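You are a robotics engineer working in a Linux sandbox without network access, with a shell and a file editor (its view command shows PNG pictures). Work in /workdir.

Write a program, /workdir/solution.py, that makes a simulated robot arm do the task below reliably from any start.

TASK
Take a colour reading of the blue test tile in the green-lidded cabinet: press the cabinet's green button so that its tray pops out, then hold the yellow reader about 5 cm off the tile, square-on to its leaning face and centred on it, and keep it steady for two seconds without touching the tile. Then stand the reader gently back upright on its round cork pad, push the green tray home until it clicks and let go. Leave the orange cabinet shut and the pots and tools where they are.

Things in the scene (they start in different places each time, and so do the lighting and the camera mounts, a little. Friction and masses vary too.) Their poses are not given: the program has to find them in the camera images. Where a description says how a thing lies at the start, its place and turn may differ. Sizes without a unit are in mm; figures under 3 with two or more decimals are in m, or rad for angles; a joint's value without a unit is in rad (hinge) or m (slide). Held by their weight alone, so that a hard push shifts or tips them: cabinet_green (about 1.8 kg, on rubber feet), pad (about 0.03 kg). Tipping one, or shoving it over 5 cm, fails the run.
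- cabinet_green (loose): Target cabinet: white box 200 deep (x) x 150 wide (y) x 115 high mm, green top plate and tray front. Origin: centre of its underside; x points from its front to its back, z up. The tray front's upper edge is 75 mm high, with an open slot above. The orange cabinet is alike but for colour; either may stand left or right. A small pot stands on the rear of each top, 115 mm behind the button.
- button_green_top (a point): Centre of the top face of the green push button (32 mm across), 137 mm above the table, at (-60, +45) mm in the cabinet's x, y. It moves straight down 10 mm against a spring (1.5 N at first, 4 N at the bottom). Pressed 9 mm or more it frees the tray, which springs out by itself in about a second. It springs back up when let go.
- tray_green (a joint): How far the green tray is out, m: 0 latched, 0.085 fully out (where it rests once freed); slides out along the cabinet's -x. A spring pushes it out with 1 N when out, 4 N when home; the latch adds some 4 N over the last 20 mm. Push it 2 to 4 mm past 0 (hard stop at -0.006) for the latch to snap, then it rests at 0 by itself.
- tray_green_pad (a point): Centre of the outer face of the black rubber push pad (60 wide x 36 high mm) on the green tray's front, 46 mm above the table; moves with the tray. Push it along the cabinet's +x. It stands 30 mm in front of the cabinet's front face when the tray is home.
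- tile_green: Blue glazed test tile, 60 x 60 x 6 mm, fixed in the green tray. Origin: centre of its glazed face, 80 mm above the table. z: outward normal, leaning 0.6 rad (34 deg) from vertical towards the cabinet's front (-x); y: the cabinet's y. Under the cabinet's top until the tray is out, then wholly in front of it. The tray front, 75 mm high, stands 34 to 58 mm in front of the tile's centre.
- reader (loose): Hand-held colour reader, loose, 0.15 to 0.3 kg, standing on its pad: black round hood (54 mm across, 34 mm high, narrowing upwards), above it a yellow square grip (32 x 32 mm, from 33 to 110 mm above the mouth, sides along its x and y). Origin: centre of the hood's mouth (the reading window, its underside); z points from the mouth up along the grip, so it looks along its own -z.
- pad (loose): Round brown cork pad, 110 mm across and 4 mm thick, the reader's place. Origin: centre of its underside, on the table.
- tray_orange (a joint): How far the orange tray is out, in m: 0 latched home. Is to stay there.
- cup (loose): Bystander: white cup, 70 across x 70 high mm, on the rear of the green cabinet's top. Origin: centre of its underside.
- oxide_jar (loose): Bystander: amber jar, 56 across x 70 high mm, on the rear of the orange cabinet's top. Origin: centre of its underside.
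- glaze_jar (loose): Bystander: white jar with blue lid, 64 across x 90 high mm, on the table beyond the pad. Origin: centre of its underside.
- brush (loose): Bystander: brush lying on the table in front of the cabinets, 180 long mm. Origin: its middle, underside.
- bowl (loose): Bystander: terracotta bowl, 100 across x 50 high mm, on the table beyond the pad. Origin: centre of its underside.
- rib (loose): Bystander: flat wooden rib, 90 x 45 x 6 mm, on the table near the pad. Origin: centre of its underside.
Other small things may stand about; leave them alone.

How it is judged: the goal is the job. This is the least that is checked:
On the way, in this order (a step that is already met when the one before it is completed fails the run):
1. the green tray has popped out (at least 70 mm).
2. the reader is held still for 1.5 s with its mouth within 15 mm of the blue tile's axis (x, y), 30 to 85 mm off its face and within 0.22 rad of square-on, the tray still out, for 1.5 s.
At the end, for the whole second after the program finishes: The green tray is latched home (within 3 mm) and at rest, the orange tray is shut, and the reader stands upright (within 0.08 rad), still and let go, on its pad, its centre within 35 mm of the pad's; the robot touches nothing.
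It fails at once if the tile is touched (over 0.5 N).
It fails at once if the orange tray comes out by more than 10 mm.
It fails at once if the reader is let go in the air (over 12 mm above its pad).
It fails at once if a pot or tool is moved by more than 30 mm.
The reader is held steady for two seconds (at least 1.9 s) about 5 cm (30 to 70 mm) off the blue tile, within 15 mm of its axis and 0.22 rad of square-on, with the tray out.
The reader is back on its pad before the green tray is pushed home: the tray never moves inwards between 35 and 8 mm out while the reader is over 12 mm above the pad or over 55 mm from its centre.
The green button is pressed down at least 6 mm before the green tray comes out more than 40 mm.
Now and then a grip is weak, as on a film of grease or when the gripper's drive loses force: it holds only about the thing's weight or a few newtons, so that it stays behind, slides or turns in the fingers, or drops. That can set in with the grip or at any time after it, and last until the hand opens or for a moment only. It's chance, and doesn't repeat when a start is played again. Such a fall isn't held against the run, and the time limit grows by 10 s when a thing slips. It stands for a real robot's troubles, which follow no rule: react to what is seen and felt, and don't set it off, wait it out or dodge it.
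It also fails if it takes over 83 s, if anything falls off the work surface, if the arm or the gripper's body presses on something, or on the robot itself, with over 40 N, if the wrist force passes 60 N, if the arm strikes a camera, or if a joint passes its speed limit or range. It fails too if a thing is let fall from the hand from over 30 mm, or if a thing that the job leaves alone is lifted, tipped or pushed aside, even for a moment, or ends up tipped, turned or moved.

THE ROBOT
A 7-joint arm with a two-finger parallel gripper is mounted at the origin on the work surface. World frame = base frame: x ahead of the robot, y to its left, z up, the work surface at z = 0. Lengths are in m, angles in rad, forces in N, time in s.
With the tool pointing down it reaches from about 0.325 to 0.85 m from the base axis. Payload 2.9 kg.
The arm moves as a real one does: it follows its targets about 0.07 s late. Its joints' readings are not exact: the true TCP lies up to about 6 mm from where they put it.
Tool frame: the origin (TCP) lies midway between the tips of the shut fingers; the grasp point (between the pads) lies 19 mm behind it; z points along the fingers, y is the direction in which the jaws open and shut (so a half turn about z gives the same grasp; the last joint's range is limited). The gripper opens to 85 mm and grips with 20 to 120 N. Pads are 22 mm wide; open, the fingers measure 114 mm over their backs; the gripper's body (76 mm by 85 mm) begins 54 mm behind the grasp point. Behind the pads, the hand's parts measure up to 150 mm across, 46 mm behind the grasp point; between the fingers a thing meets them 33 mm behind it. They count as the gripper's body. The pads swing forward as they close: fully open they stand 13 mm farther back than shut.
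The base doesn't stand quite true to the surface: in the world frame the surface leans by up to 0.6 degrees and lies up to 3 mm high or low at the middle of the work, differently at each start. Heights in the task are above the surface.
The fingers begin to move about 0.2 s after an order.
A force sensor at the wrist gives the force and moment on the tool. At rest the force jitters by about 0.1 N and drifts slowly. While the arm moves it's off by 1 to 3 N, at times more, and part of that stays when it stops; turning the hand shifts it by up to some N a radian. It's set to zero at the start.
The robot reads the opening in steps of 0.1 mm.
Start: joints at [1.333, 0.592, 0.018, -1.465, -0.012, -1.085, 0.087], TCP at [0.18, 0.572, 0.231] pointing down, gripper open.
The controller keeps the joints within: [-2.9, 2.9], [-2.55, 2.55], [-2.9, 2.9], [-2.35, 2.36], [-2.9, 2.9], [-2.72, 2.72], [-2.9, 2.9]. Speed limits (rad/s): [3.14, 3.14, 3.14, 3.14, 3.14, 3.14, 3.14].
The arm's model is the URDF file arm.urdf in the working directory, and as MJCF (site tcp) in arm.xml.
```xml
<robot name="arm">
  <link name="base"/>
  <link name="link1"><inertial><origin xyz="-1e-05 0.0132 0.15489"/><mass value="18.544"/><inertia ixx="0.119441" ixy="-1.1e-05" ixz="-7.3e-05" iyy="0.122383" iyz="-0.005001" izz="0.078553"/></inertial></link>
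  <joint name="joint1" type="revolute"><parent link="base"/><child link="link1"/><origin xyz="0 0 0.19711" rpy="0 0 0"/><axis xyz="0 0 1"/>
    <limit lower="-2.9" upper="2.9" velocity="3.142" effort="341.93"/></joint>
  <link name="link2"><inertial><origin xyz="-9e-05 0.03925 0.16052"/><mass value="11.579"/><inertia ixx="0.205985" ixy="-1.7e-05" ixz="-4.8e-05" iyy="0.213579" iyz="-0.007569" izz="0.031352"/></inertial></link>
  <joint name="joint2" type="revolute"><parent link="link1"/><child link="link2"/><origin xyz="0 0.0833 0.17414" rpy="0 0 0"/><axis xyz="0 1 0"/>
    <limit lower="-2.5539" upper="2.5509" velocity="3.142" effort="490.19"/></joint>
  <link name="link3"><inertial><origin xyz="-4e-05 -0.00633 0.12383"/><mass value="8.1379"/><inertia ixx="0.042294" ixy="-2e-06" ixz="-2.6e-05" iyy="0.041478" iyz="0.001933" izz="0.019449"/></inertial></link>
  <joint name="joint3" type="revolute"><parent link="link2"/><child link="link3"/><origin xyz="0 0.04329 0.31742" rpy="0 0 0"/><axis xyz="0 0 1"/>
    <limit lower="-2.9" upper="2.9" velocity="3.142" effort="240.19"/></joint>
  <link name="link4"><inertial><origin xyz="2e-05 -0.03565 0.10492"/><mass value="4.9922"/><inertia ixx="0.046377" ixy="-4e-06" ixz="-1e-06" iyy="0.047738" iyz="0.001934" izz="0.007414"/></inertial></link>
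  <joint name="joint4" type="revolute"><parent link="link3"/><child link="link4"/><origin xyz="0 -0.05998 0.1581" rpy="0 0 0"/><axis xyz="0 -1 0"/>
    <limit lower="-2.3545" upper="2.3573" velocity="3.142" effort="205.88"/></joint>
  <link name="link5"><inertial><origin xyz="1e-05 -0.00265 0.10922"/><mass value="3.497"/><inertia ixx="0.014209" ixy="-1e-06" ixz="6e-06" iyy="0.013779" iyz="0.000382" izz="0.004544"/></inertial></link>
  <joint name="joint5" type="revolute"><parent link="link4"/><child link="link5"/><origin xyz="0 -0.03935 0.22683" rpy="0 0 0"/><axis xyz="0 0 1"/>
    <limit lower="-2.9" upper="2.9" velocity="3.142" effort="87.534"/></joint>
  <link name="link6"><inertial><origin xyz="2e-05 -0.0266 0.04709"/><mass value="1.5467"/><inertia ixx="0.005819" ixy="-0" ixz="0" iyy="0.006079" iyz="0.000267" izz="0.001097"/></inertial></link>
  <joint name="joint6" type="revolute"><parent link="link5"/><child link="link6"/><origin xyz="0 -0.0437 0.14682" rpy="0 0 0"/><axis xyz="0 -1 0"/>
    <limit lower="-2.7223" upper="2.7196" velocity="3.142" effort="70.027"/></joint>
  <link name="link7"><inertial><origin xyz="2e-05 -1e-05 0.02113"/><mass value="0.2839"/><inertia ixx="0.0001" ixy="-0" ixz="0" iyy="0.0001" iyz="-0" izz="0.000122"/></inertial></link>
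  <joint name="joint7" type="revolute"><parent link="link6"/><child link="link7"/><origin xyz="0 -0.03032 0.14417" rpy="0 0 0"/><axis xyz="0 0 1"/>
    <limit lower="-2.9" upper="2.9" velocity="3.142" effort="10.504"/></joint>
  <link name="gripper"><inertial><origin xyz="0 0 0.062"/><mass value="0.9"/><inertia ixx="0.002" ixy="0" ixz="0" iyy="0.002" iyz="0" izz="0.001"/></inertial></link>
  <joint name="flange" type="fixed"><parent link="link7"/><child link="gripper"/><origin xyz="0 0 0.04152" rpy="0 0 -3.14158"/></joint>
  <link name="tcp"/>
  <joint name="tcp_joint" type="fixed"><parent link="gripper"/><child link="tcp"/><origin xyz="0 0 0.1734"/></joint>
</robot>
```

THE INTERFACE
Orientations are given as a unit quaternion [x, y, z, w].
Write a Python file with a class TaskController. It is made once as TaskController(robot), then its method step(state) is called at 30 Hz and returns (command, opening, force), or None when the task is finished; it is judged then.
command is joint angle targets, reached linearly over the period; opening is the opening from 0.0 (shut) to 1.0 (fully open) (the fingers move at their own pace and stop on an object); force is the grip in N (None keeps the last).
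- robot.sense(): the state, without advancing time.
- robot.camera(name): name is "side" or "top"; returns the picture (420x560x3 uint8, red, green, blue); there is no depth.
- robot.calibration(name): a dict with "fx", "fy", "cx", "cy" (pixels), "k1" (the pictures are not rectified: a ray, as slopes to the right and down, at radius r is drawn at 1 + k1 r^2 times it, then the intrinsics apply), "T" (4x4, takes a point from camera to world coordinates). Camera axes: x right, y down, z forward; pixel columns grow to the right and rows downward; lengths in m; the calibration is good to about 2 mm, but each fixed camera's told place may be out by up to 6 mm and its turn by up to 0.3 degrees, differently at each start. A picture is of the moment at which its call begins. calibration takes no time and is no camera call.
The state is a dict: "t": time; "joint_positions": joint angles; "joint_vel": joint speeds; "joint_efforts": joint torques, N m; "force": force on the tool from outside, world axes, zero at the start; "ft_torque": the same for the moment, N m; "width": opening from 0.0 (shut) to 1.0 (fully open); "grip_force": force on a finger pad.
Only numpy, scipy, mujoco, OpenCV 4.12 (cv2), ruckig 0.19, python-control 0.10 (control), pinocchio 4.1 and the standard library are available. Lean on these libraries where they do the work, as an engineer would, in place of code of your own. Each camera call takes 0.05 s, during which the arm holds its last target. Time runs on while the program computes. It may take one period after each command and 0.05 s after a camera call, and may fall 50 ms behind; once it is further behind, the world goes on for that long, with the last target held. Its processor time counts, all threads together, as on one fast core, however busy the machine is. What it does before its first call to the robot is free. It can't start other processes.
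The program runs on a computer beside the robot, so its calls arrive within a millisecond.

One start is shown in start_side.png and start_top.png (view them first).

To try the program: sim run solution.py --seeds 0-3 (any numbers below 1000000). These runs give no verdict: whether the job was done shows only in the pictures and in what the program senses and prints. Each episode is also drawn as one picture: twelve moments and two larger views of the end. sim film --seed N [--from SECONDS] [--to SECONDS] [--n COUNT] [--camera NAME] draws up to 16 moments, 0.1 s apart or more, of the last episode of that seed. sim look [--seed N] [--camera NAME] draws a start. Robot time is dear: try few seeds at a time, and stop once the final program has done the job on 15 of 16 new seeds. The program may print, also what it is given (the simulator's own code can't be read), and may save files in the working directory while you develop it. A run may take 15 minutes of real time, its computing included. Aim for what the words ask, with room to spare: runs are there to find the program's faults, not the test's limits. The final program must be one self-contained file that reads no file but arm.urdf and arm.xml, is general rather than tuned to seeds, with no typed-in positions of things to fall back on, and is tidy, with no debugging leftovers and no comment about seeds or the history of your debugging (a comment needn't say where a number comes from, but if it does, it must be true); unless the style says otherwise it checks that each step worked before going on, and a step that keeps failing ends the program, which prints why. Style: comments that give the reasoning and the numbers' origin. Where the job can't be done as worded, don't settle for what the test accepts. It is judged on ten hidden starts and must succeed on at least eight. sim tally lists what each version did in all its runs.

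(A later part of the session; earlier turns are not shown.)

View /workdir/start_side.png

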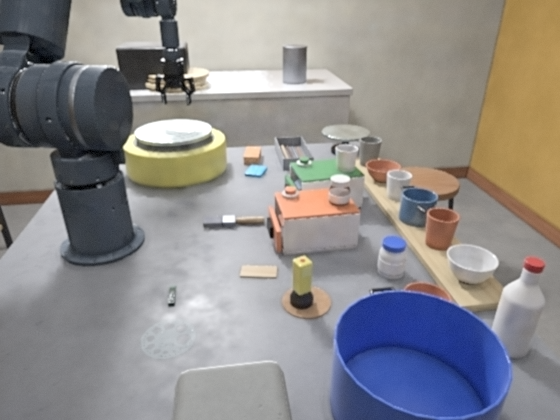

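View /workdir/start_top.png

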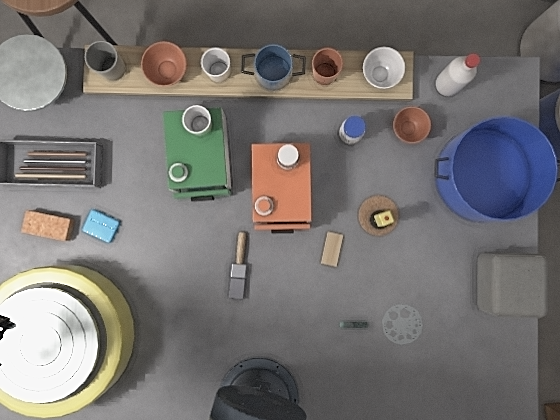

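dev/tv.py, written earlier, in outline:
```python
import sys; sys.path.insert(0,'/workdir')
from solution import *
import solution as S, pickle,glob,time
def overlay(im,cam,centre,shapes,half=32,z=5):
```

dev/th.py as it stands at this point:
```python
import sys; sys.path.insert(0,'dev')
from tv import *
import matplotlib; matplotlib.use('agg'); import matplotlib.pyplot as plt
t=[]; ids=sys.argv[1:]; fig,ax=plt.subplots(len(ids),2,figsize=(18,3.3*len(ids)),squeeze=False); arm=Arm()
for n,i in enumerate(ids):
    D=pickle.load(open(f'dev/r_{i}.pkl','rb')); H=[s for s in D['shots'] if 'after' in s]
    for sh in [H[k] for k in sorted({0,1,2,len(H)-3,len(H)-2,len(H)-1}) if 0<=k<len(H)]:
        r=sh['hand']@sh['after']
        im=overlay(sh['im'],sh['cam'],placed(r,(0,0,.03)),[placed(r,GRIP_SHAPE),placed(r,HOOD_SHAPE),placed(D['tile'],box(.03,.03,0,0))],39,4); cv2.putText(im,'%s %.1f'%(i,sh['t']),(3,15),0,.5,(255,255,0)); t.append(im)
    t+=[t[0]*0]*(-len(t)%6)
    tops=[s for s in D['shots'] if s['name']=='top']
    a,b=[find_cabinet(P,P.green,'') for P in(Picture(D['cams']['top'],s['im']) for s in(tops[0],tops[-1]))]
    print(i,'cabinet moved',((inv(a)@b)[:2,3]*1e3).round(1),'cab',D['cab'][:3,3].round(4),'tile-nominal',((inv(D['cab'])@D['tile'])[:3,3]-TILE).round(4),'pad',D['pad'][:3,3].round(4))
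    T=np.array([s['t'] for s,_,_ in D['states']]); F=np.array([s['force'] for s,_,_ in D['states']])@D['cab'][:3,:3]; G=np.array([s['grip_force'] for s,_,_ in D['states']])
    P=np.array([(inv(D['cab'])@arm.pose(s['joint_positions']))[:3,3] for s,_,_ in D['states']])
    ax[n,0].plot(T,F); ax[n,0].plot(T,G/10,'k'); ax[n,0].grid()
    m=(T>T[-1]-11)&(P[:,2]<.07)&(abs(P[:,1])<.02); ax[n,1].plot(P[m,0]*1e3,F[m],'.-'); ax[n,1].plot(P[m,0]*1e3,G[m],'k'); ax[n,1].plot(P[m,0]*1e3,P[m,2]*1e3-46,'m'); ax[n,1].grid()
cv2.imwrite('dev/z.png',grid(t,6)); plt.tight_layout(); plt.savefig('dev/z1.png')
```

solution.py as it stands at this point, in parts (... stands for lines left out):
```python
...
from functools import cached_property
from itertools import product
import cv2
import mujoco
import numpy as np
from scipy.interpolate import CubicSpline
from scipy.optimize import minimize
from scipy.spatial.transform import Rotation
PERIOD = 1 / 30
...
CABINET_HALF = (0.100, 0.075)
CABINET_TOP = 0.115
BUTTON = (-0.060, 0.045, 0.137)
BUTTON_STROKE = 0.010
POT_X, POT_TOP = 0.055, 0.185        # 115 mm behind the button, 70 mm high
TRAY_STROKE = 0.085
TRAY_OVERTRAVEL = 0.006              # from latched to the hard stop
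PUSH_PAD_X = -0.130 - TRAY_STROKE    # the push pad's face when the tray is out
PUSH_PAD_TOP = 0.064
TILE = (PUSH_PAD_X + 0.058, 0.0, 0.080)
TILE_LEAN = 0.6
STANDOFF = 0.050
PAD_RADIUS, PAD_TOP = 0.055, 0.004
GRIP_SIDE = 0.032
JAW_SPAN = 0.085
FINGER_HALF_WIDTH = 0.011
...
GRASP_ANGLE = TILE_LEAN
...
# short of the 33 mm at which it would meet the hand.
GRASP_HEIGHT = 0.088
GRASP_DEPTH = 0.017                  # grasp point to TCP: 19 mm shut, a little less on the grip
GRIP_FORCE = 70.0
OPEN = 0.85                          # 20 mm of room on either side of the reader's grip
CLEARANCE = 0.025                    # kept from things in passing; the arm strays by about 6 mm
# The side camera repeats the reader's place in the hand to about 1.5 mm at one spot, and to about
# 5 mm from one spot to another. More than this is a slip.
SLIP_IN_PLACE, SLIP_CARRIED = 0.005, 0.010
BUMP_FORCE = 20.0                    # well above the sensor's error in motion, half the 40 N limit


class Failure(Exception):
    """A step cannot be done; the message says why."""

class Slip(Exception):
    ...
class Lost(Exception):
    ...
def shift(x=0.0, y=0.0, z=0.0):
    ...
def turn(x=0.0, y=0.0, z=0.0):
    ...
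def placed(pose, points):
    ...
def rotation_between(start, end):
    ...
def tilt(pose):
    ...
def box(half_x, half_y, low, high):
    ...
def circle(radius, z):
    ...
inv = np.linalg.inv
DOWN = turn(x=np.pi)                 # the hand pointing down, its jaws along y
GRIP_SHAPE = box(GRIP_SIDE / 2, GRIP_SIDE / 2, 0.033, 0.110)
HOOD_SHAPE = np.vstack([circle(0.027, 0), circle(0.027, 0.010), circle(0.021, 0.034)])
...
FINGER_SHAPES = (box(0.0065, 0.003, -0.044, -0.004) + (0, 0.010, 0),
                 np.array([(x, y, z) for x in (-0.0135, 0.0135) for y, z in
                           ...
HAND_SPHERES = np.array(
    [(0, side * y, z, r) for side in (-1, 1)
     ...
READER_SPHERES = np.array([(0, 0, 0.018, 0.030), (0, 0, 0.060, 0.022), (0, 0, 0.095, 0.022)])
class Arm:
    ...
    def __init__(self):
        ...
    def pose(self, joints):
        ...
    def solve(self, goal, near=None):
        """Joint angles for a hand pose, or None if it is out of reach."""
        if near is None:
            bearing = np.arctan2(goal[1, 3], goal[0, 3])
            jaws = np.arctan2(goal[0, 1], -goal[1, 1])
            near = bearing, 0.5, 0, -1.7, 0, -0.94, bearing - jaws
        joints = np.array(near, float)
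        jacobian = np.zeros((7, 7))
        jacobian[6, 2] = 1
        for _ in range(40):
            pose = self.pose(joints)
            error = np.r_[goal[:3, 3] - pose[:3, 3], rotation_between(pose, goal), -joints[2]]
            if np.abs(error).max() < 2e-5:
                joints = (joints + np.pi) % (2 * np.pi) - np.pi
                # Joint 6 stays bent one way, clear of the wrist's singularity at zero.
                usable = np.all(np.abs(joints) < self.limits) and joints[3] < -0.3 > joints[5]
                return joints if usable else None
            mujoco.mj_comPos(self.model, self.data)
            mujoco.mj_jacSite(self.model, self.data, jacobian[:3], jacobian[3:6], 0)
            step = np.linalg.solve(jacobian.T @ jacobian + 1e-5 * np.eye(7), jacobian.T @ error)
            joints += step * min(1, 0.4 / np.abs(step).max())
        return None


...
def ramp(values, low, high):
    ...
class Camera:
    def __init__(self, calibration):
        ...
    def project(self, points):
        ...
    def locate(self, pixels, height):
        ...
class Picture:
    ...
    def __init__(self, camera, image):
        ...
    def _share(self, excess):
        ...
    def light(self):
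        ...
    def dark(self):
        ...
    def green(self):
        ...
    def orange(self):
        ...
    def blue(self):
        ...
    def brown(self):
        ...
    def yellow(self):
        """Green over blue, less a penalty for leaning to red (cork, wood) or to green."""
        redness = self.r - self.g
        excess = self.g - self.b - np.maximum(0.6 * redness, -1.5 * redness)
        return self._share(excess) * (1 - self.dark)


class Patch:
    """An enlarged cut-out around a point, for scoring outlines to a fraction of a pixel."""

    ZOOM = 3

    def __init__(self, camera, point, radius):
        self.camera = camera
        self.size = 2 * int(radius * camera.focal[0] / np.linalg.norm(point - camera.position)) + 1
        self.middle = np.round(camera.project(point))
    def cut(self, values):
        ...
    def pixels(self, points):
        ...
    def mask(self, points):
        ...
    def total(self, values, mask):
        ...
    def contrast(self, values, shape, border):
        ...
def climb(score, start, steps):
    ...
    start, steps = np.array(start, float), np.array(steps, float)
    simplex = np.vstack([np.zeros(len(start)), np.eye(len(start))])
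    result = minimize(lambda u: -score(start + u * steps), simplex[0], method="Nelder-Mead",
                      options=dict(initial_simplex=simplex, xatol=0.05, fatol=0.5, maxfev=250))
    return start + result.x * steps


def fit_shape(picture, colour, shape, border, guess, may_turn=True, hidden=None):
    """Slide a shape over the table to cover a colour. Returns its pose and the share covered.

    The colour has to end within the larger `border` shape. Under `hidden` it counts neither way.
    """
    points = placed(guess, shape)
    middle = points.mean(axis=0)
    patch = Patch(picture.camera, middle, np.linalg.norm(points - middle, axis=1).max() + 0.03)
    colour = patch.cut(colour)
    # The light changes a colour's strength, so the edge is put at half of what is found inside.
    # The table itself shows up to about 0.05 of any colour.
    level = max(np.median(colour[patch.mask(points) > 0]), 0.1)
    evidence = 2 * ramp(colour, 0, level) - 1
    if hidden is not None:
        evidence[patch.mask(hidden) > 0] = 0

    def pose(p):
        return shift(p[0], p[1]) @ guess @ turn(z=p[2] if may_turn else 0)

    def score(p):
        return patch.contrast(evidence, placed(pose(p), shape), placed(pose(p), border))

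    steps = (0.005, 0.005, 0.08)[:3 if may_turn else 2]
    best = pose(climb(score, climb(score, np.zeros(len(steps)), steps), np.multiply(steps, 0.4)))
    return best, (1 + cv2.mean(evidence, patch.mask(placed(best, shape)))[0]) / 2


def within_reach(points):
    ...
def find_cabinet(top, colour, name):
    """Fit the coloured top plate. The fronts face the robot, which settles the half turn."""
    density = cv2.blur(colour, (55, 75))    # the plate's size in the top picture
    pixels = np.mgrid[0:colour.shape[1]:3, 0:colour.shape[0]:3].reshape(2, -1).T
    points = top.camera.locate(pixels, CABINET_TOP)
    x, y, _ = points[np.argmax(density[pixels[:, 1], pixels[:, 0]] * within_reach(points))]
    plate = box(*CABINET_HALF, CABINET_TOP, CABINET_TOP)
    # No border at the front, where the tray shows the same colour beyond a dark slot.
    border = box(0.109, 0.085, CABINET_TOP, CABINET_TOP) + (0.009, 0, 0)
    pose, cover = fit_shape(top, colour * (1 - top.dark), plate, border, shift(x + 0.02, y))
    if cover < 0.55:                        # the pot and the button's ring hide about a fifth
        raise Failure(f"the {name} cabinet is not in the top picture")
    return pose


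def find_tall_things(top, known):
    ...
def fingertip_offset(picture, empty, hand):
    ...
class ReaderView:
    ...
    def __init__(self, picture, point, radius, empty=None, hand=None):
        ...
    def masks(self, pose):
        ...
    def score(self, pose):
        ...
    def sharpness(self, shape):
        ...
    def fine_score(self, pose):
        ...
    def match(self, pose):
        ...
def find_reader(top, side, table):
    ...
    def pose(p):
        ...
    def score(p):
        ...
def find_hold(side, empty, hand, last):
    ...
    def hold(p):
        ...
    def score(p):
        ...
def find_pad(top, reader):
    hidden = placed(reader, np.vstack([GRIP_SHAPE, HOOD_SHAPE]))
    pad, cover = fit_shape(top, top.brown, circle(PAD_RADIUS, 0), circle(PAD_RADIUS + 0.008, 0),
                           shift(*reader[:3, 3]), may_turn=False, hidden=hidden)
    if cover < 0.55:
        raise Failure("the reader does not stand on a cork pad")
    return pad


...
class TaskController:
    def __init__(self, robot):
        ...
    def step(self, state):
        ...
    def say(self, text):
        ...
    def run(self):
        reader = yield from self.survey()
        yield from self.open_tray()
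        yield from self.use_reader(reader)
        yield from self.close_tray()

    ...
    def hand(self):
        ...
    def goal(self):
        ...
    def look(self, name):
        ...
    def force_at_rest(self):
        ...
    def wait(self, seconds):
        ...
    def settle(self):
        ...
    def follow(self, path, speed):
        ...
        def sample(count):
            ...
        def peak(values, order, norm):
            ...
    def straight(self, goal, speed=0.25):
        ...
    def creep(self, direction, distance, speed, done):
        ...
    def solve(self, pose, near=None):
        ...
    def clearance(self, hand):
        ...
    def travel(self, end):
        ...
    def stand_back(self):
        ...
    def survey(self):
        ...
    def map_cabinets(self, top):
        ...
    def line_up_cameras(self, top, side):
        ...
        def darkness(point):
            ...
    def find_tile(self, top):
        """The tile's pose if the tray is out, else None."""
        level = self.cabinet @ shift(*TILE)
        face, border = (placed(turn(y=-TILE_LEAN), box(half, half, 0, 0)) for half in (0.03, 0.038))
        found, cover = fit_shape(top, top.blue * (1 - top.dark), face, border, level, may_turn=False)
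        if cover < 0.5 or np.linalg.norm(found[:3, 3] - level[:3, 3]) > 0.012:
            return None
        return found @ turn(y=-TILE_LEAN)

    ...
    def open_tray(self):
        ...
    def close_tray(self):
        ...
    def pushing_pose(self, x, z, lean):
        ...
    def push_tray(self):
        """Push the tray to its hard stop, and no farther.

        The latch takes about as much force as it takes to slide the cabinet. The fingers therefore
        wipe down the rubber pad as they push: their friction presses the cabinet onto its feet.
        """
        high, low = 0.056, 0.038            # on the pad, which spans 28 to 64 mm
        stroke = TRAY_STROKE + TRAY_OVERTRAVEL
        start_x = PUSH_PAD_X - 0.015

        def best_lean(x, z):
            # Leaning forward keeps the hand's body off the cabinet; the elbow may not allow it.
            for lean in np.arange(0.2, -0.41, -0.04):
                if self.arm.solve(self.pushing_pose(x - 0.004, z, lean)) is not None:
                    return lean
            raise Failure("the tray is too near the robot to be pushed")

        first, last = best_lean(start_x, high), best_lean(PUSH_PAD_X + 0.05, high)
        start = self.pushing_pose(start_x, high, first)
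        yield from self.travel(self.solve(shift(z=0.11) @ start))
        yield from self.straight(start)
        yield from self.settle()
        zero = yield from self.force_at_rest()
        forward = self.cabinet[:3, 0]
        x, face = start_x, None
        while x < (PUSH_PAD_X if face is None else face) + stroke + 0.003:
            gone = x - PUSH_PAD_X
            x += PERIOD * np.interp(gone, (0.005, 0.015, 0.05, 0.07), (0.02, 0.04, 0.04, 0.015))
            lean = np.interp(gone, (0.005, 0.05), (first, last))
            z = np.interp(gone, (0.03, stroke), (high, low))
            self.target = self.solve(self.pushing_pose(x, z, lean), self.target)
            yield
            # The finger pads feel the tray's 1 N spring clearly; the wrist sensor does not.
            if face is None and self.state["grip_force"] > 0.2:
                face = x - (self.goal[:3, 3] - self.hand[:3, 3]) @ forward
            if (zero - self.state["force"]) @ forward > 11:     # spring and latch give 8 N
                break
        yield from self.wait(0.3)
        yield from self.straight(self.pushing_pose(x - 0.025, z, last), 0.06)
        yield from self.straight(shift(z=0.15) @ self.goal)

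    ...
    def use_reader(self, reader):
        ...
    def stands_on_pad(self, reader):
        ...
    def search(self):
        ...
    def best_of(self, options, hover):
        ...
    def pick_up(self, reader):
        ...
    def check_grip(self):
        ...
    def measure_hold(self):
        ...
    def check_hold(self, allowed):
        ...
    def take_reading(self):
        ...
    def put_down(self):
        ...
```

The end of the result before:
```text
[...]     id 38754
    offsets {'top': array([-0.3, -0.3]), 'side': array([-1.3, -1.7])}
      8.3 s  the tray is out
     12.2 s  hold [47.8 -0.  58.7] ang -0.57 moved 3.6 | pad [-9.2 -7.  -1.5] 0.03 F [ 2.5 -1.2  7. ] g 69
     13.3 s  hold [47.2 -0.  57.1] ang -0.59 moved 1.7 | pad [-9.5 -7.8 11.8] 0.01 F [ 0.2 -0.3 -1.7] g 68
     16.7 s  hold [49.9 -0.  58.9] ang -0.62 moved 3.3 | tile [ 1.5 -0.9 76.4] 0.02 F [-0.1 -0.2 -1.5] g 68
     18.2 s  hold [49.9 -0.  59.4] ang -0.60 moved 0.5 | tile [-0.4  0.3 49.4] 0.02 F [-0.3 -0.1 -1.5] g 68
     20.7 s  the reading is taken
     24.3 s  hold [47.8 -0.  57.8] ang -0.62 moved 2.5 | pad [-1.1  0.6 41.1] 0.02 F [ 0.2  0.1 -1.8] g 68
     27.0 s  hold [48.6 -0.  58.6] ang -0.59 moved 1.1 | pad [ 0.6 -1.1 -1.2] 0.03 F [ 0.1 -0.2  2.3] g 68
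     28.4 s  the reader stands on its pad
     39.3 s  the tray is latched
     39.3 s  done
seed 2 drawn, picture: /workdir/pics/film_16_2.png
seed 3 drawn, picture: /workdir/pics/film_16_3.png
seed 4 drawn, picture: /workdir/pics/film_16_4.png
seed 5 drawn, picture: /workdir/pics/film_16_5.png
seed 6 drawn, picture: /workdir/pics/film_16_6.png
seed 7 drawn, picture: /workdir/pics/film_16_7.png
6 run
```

```bash
cd /workdir; sed -i 's/m=(T>T\[-1\]-11)/m=(T>28)/' dev/th.py; python3 dev/th.py 40645 40752 40725 44539; python3 - <<'E'
import pickle
for i in (40645,40752):
    D=pickle.load(open(f'dev/r_{i}.pkl','rb')) if __import__('solution') else 0
    print(D['states'][-1][1].round(2)); 
    if i==40752:
        for s,q,w in D['states']:
            if 34<s['t']<37.5 and round(s['t']*30)%3==0: print(round(s['t'],2),q.round(2),s['force'].round(1),round(s['grip_force'],1))
E
```

View /workdir/dev/z1.png

View /workdir/pics/film_16_4.png

```text
40645 cabinet moved [ 1.  -0.4] cab [ 0.628   0.2257 -0.0019] tile-nominal [0.0029 0.0025 0.    ] pad [ 0.4843 -0.3322  0.0031]
40752 cabinet moved [ 1.8 -0.2] cab [ 0.6764  0.293  -0.0024] tile-nominal [0.0013 0.0019 0.    ] pad [ 0.5185 -0.304   0.0055]
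40725 cabinet moved [-0.  -0.1] cab [ 0.6305 -0.0476 -0.0048] tile-nominal [0.0024 0.0011 0.    ] pad [ 0.4924 -0.3039  0.002 ]
44539 cabinet moved [-0.  0.] cab [ 0.6002  0.1657 -0.0008] tile-nominal [-0.0002 -0.001   0.    ] pad [ 0.3894 -0.3415  0.0114]
[ 0.6   0.75  0.   -1.95 -0.33 -0.34  1.05]
[ 1.33  0.59  0.02 -1.47 -0.01 -1.08  0.09]
34.1 [ 0.77  0.74  0.   -1.91 -0.42 -0.39  1.31] [-1.4  2.4  0.9] 1.0
34.2 [ 0.76  0.74  0.   -1.91 -0.42 -0.4   1.29] [-1.6  2.3  1.3] 1.0
34.3 [ 0.76  0.75  0.   -1.9  -0.41 -0.4   1.28] [-1.9  2.4  1.4] 1.1
34.4 [ 0.75  0.75  0.   -1.89 -0.4  -0.41  1.27] [-2.2  2.6  1. ] 1.2
34.5 [ 0.75  0.76  0.   -1.88 -0.4  -0.41  1.26] [-2.1  2.2  2.4] 1.3
34.6 [ 0.74  0.76  0.   -1.87 -0.4  -0.41  1.25] [-1.9  1.5  2.9] 1.3
34.7 [ 0.74  0.77  0.   -1.86 -0.39 -0.41  1.24] [-2.6  1.   3.2] 1.4
34.8 [ 0.73  0.77  0.   -1.85 -0.39 -0.42  1.23] [-2.9  1.3  2.8] 1.5
34.9 [ 0.72  0.78  0.   -1.84 -0.38 -0.42  1.22] [-3.2  0.4  3.2] 1.5
35.0 [ 0.72  0.78  0.   -1.83 -0.38 -0.42  1.21] [-2.6  0.7  3.4] 1.6
35.1 [ 0.72  0.79  0.   -1.83 -0.38 -0.42  1.2 ] [-2.8  0.8  3.6] 1.6
35.2 [ 0.71  0.79  0.   -1.82 -0.38 -0.42  1.2 ] [-3.4  0.7  3.9] 1.7
35.3 [ 0.71  0.8   0.   -1.81 -0.37 -0.43  1.19] [-3.1  0.7  3.4] 1.7
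35.4 [ 0.71  0.8   0.   -1.81 -0.37 -0.43  1.19] [-3.7  0.9  3.7] 1.9
35.5 [ 0.7   0.8   0.   -1.8  -0.37 -0.43  1.18] [-4.6  1.3  5. ] 2.4
35.6 [ 0.7   0.8   0.   -1.8  -0.37 -0.43  1.18] [-4.8  1.1  5.3] 2.5
35.7 [ 0.7   0.81  0.   -1.8  -0.37 -0.43  1.18] [-5.1  1.3  5.3] 2.6
35.8 [ 0.7   0.81  0.   -1.79 -0.36 -0.43  1.17] [-5.2  1.5  5.6] 2.7
35.9 [ 0.7   0.81  0.   -1.79 -0.36 -0.43  1.17] [-5.3  1.4  6.1] 2.8
36.0 [ 0.69  0.81  0.   -1.79 -0.36 -0.43  1.16] [-5.5  1.3  6.2] 3.0
36.1 [ 0.69  0.81  0.   -1.78 -0.36 -0.44  1.16] [-6.   2.   6.4] 3.1
36.2 [ 0.69  0.82  0.   -1.78 -0.36 -0.44  1.16] [-5.9  1.8  6.5] 3.2
36.3 [ 0.69  0.82  0.   -1.78 -0.36 -0.44  1.15] [-6.2  1.7  7.2] 3.3
36.4 [ 0.69  0.82  0.   -1.77 -0.35 -0.44  1.15] [-4.3  1.4  5. ] 2.4
36.5 [ 0.68  0.82  0.   -1.77 -0.35 -0.44  1.15] [-3.8  1.1  4.7] 2.1
36.6 [ 0.68  0.82  0.   -1.76 -0.35 -0.44  1.14] [-2.1  1.1  2.5] 1.1
36.7 [ 0.68  0.83  0.   -1.76 -0.35 -0.44  1.14] [-3.9  1.5  4.1] 2.1
36.8 [ 0.68  0.83  0.   -1.76 -0.35 -0.44  1.14] [-4.   1.5  4.7] 2.1
36.9 [ 0.68  0.83  0.   -1.75 -0.35 -0.45  1.13] [-3.8  1.3  4.2] 2.1
37.0 [ 0.68  0.83  0.   -1.75 -0.35 -0.45  1.13] [-3.9  1.1  4.3] 2.2
37.1 [ 0.67  0.83  0.   -1.75 -0.34 -0.45  1.13] [-3.9  1.2  4.3] 2.2
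37.2 [ 0.67  0.84  0.   -1.74 -0.34 -0.45  1.12] [-10.8   2.4  10.4] 5.6
37.3 [ 0.67  0.84  0.   -1.74 -0.34 -0.45  1.12] [-15.5   3.1  14. ] 7.7
37.4 [ 0.67  0.84  0.   -1.74 -0.34 -0.45  1.12] [-12.5   3.1  11.8] 6.6
```

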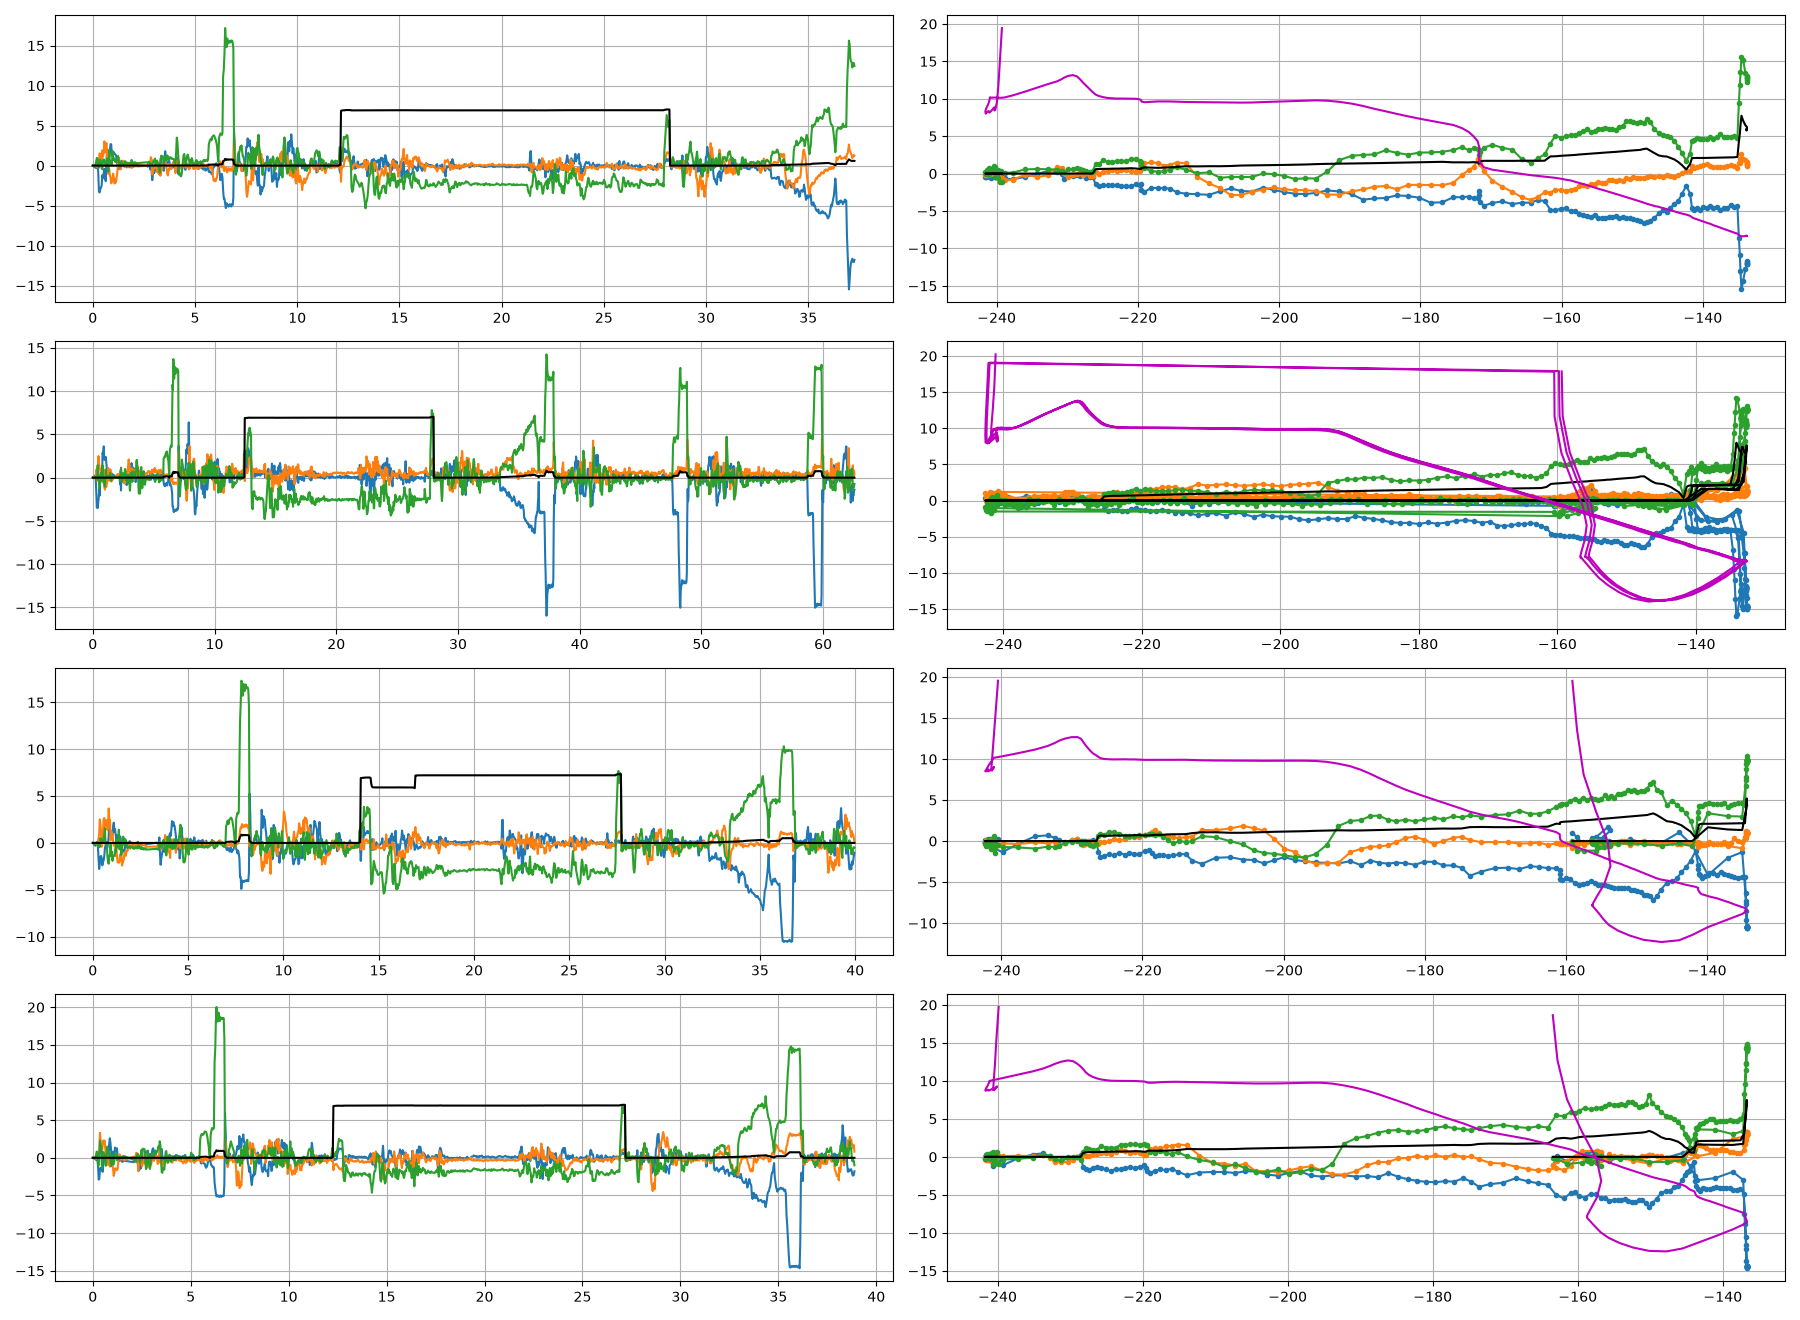

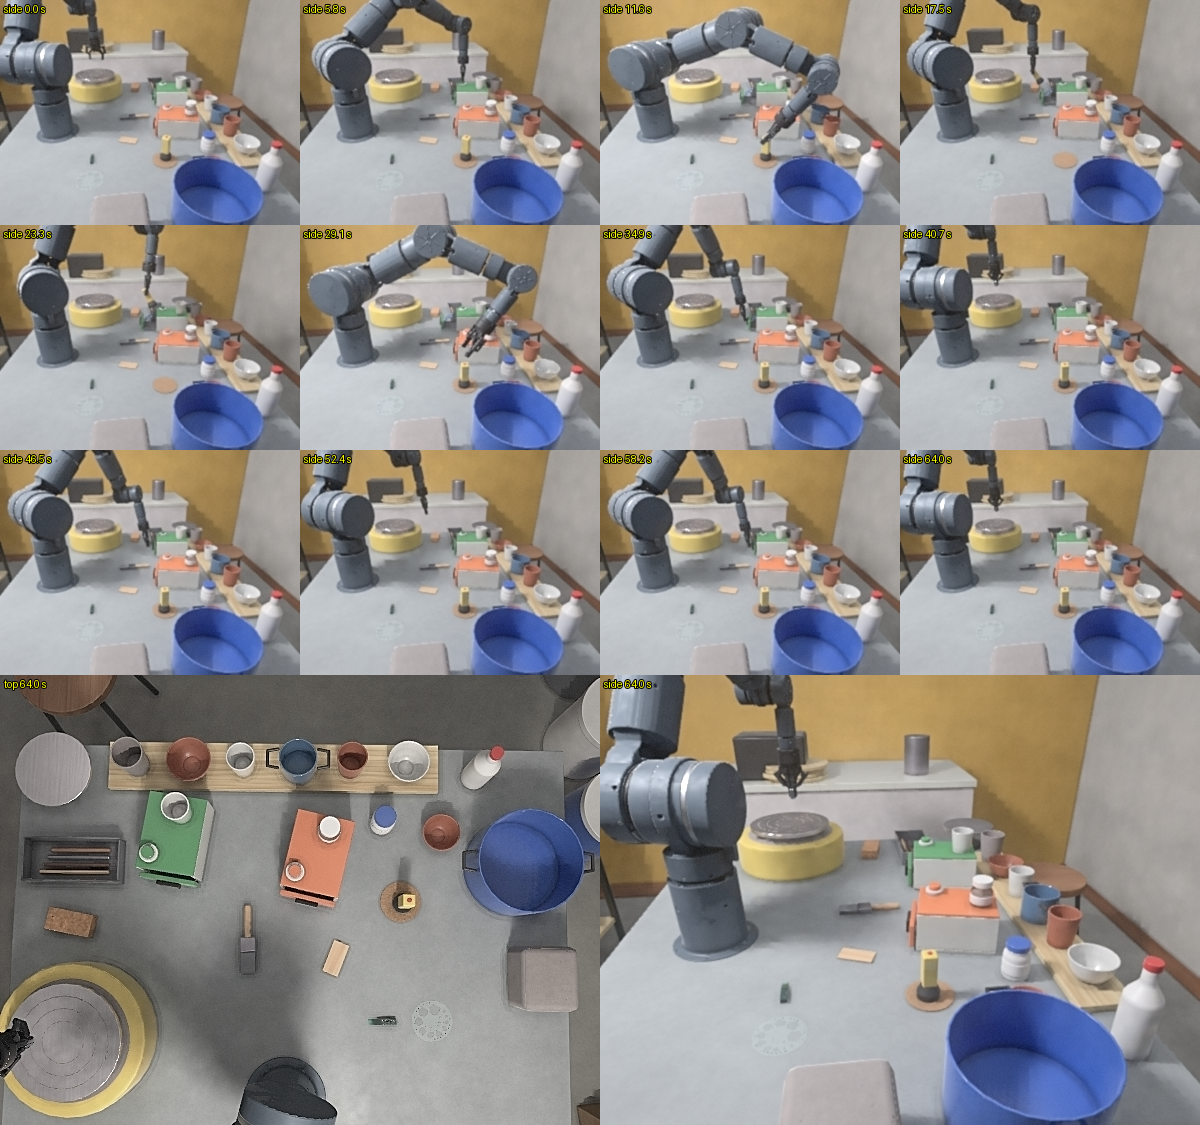

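```bash
cd /workdir; python3 - <<'E'
import sys; sys.path.insert(0,'dev')
from tv import *
for f in sorted(glob.glob('dev/r_*.pkl')):
    D=pickle.load(open(f,'rb')); tops=[s for s in D['shots'] if s['name']=='top']; out=[]
    for s in (tops[0],tops[2]):
        P=Picture(D['cams']['top'],s['im']); p=Patch(P.camera,D['tile'][:3,3],.06); m=p.mask(placed(D['tile'],box(.03,.03,0,0)))
        out.append(np.percentile(p.cut(P.blue)[m>0],[20,50]).round(2))
    G=np.array([s['grip_force'] for s,_,_ in D['states']]); g=G[G>30]
    print(f,out,np.percentile(g,[2,50,98]).round(1))
E
python3 - <<'E'
s=open('/workdir/solution.py').read()
def rep(a,b):
    global s
    assert s.count(a)==1,a
    s=s.replace(a,b)
rep('''def fit_shape(picture, colour, shape, border, guess, may_turn=True, hidden=None):
    """Slide a shape over the table to cover a colour. Returns its pose and the share covered.

    The colour has to end within the larger `border` shape. Under `hidden` it counts neither way.
    """''','''def fit_shape(picture, colour, shape, border, guess, may_turn=True, hidden=None):
    """Slide a shape over the table to cover a colour; returns its pose, or None if it is not there.

    The colour has to end within the larger `border` shape. Under `hidden` it counts neither way.
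    """''')
rep('''    # The table itself shows up to about 0.05 of any colour.
    level = max(np.median(colour[patch.mask(points) > 0]), 0.1)
''','''    level = max(np.median(colour[patch.mask(points) > 0]), 0.1)
''')
rep('''    return best, (1 + cv2.mean(evidence, patch.mask(placed(best, shape)))[0]) / 2
''','''    # The table has a tint of its own, so the shape must stand out from what lies around it.
    inside = patch.mask(placed(best, shape)) > 0
    return best if np.median(colour[inside]) - np.median(colour[~inside]) > 0.08 else None
''')
rep('''    pose, cover = fit_shape(top, colour * (1 - top.dark), plate, border, shift(x + 0.02, y))
    if cover < 0.55:                        # the pot and the button's ring hide about a fifth
''','''    pose = fit_shape(top, colour * (1 - top.dark), plate, border, shift(x + 0.02, y))
    if pose is None:
''')
rep('''    pad, cover = fit_shape(top, top.brown, circle(PAD_RADIUS, 0), circle(PAD_RADIUS + 0.008, 0),
                           shift(*reader[:3, 3]), may_turn=False, hidden=hidden)
    if cover < 0.55:''','''    pad = fit_shape(top, top.brown, circle(PAD_RADIUS, 0), circle(PAD_RADIUS + 0.008, 0),
                    shift(*reader[:3, 3]), may_turn=False, hidden=hidden)
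    if pad is None:''')
rep('''found, cover = fit_shape(top, top.blue''','''found = fit_shape(top, top.blue''')
rep('''if cover < 0.5 or np.linalg''','''if found is None or np.linalg''')
rep('''joints[3] < -0.3 > joints[5]''','''max(joints[3], joints[5]) < -0.12''')
rep('''# Joint 6 stays bent one way, clear of the wrist's singularity at zero.''','''# Elbow and wrist stay bent one way, clear of their singularities at zero.''')
rep("high, low = 0.056, 0.038 ","high, low = 0.056, 0.045 ")
rep("np.arange(0.2, -0.41, -0.04)","np.arange(0.12, -0.41, -0.04)")
rep("(0.03, stroke)","(0.05, stroke)")
rep("SLIP_CARRIED = 0.005, 0.010","SLIP_CARRIED = 0.005, 0.012")
rep("# 5 mm from one","# 6 mm from one")
rep('''        yield from self.open_tray()
''','''        yield from self.open_tray()
        self.empty.erase(placed(reader, np.vstack([GRIP_SHAPE, HOOD_SHAPE])))
''')
rep('''

class Patch:''','''
    def erase(self, shape):
        """Wipe the reader's colours from within a shape's outline and just around it."""
        outline = cv2.convexHull(np.round(self.camera.project(shape)).astype(np.int32))
        for colour in self.yellow, self.dark:
            cv2.fillConvexPoly(colour, outline, 0)
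            cv2.polylines(colour, [outline], True, 0, thickness=5)


class Patch:''')
open('/workdir/solution.py','w').write(s)
E
cat > dev/mock.py <<'E'
# kinematics-only rehearsal: perfect perception, no physics
import sys; sys.path.insert(0,'/workdir')
import solution as S; from solution import *
import collections
Q0=np.array([1.333,0.592,0.018,-1.465,-0.012,-1.085,0.087])
class R:
    def calibration(s,n): return dict(fx=500,fy=500,cx=0,cy=0,k1=0,T=np.eye(4))
    def sense(s): return dict(t=0,joint_positions=Q0,joint_vel=np.zeros(7),force=np.zeros(3),width=32/85,grip_force=70)
class P:
    def __getattr__(s,k): return (lambda *a:None) if k=='erase' else k
def trial(seed,lying):
    g=np.random.default_rng(seed); U=g.uniform
    while 1:
        a=shift(U(.53,.73),U(.14,.35))@turn(z=U(-.25,.2)); b=shift(U(.53,.73),U(-.15,.1))@turn(z=U(-.25,.2))
        pad=shift(U(.38,.54),U(-.42,-.24),.004)
        if a[1,3]-b[1,3]>.18 and np.linalg.norm(pad[:2,3]-b[:2,3]+[.06,0])>.2: break
    if g.random()<.5: a,b=b,a
    rd=pad@shift(U(-.012,.012),U(-.012,.012))@turn(z=U(0,7))
    S.find_cabinet=lambda t,c,n:(a if n=='green' else b).copy(); S.find_pad=lambda *x:pad; S.fingertip_offset=lambda *x:np.zeros(2)
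    S.find_tall_things=lambda *x:[(shift(.2,.52),.19,.2),(shift(.65,-.6),.18,.2)]; S.find_hold=lambda s,e,h,l:l
    class V:
        def __init__(s,*a,**k):pass
        def match(s,p):return 1
        def cut(s,x):return np.array([g.random()])
    S.ReaderView=S.Patch=V
    seq=[rd]
    if lying:
        while 1:
            L=shift(U(.28,.55),U(-.42,.3),.02)@turn(z=U(0,7))@turn(y=np.pi/2+.1)@shift(z=-.072)
            ends=placed(L,[(0,0,0),(0,0,.11)])
            if all(((abs(placed(inv(c),ends)[:,1])>.11)|(placed(inv(c),ends)[:,0]<x)).all() for c,x in((a,-.25),(b,-.165))): break
        seq.append(L)
    S.find_reader=lambda *x,**k:seq.pop(0) if seq else pad
    class C(S.TaskController):
        n=0; drop=lying; minc=1
        def look(s,n): return P()
        def say(s,t): s.last=t
        def find_tile(s,t):
            s.n+=1; return s.cabinet@shift(*TILE)@turn(y=-.6) if s.n==1 else None
        def creep(s,d,dist,v,done): return (yield from super().creep(d,.022 if dist>.03 else dist-.008,v,done))
        def take_reading(s):
            if s.drop:
                s.drop=False; yield from s.travel(s.solve(s.tile@shift(z=.08)@inv(s.hold))); raise Lost('x')
            yield from super().take_reading()
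    c=C(R()); st=c.state; t=0; vmax=0
    while 1:
        r=c.step(st)
        if r is None: break
        t+=1/30; vmax=max(vmax,abs(r[0]-st['joint_positions']).max()*30); st=dict(st,t=t,joint_positions=r[0])
    return c.last,t,vmax,a[:2,3].round(2),pad[:2,3].round(2),(L[:3,3].round(2),L[:3,2].round(2)) if lying else ''
if __name__=='__main__':
    from multiprocessing import Pool
    N=int(sys.argv[1]); ly=int(sys.argv[2]); res=Pool(4).starmap(trial,[(i,ly) for i in range(N)])
    for i,r in enumerate(res):
        if r[0]!='done' or r[2]>2.2: print(i,*r)
    ok=[r for r in res if r[0]=='done']; print(len(ok),'of',N,'tmax',max(r[1] for r in ok),'vmax',max(r[2] for r in ok))
E
OMP_NUM_THREADS=1 python3 dev/mock.py 300 0; OMP_NUM_THREADS=1 python3 dev/mock.py 120 1
```

```text
dev/r_38754.pkl [array([0.01, 0.01]), array([0.21, 0.28])] [68.2 68.2 68.7]
dev/r_40645.pkl [array([0.01, 0.01]), array([0.22, 0.29])] [69.  69.2 69.5]
dev/r_40725.pkl [array([-0.,  0.]), array([0.17, 0.23])] [59.2 72.2 72.2]
dev/r_40752.pkl [array([0.06, 0.06]), array([0.28, 0.35])] [69.2 69.3 69.4]
dev/r_40789.pkl [array([0.01, 0.02]), array([0.25, 0.33])] [69.2 69.3 70.1]
dev/r_41003.pkl [array([0.01, 0.01]), array([0.22, 0.28])] [69.2 69.3 69.4]
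dev/r_41542.pkl [array([0.01, 0.01]), array([0.23, 0.28])] [68.2 68.5 68.6]
dev/r_44539.pkl [array([0.03, 0.03]), array([0.2 , 0.24])] [69.1 69.4 69.6]
multiprocessing.pool.RemoteTraceback: 
"""
Traceback (most recent call last):
  File "/workdir/dev/mock.py", line 47, in trial
    r=c.step(st)
  File "/workdir/solution.py", line 521, in step
    next(self.job)
    ~~~~^^^^^^^^^^
  File "/workdir/solution.py", line 534, in run
    reader = yield from self.survey()
             ^^^^^^^^^^^^^^^^^^^^^^^^
  File "/workdir/solution.py", line 679, in survey
    yield from self.line_up_cameras(top, side)
  File "/workdir/solution.py", line 718, in line_up_cameras
    self.cameras[name].centre += offset
numpy._core._exceptions._UFuncOutputCastingError: Cannot cast ufunc 'add' output from dtype('float64') to dtype('int64') with casting rule 'same_kind'
"""

The above exception was the direct cause of the following exception:

Traceback (most recent call last):
  File "/workdir/dev/mock.py", line 53, in <module>
    N=int(sys.argv[1]); ly=int(sys.argv[2]); res=Pool(4).starmap(trial,[(i,ly) for i in range(N)])
                                                 ~~~~~~~~~~~~~~~^^^^^^^^^^^^^^^^^^^^^^^^^^^^^^^^^^
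numpy._core._exceptions._UFuncOutputCastingError: Cannot cast ufunc 'add' output from dtype('float64') to dtype('int64') with casting rule 'same_kind'
multiprocessing.pool.RemoteTraceback: 
"""
Traceback (most recent call last):
  File "/workdir/dev/mock.py", line 47, in trial
    r=c.step(st)
  File "/workdir/solution.py", line 521, in step
    next(self.job)
    ~~~~^^^^^^^^^^
  File "/workdir/solution.py", line 534, in run
    reader = yield from self.survey()
             ^^^^^^^^^^^^^^^^^^^^^^^^
  File "/workdir/solution.py", line 679, in survey
    yield from self.line_up_cameras(top, side)
  File "/workdir/solution.py", line 718, in line_up_cameras
    self.cameras[name].centre += offset
numpy._core._exceptions._UFuncOutputCastingError: Cannot cast ufunc 'add' output from dtype('float64') to dtype('int64') with casting rule 'same_kind'
"""

The above exception was the direct cause of the following exception:

Traceback (most recent call last):
  File "/workdir/dev/mock.py", line 53, in <module>
    N=int(sys.argv[1]); ly=int(sys.argv[2]); res=Pool(4).starmap(trial,[(i,ly) for i in range(N)])
                                                 ~~~~~~~~~~~~~~~^^^^^^^^^^^^^^^^^^^^^^^^^^^^^^^^^^
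numpy._core._exceptions._UFuncOutputCastingError: Cannot cast ufunc 'add' output from dtype('float64') to dtype('int64') with casting rule 'same_kind'
```

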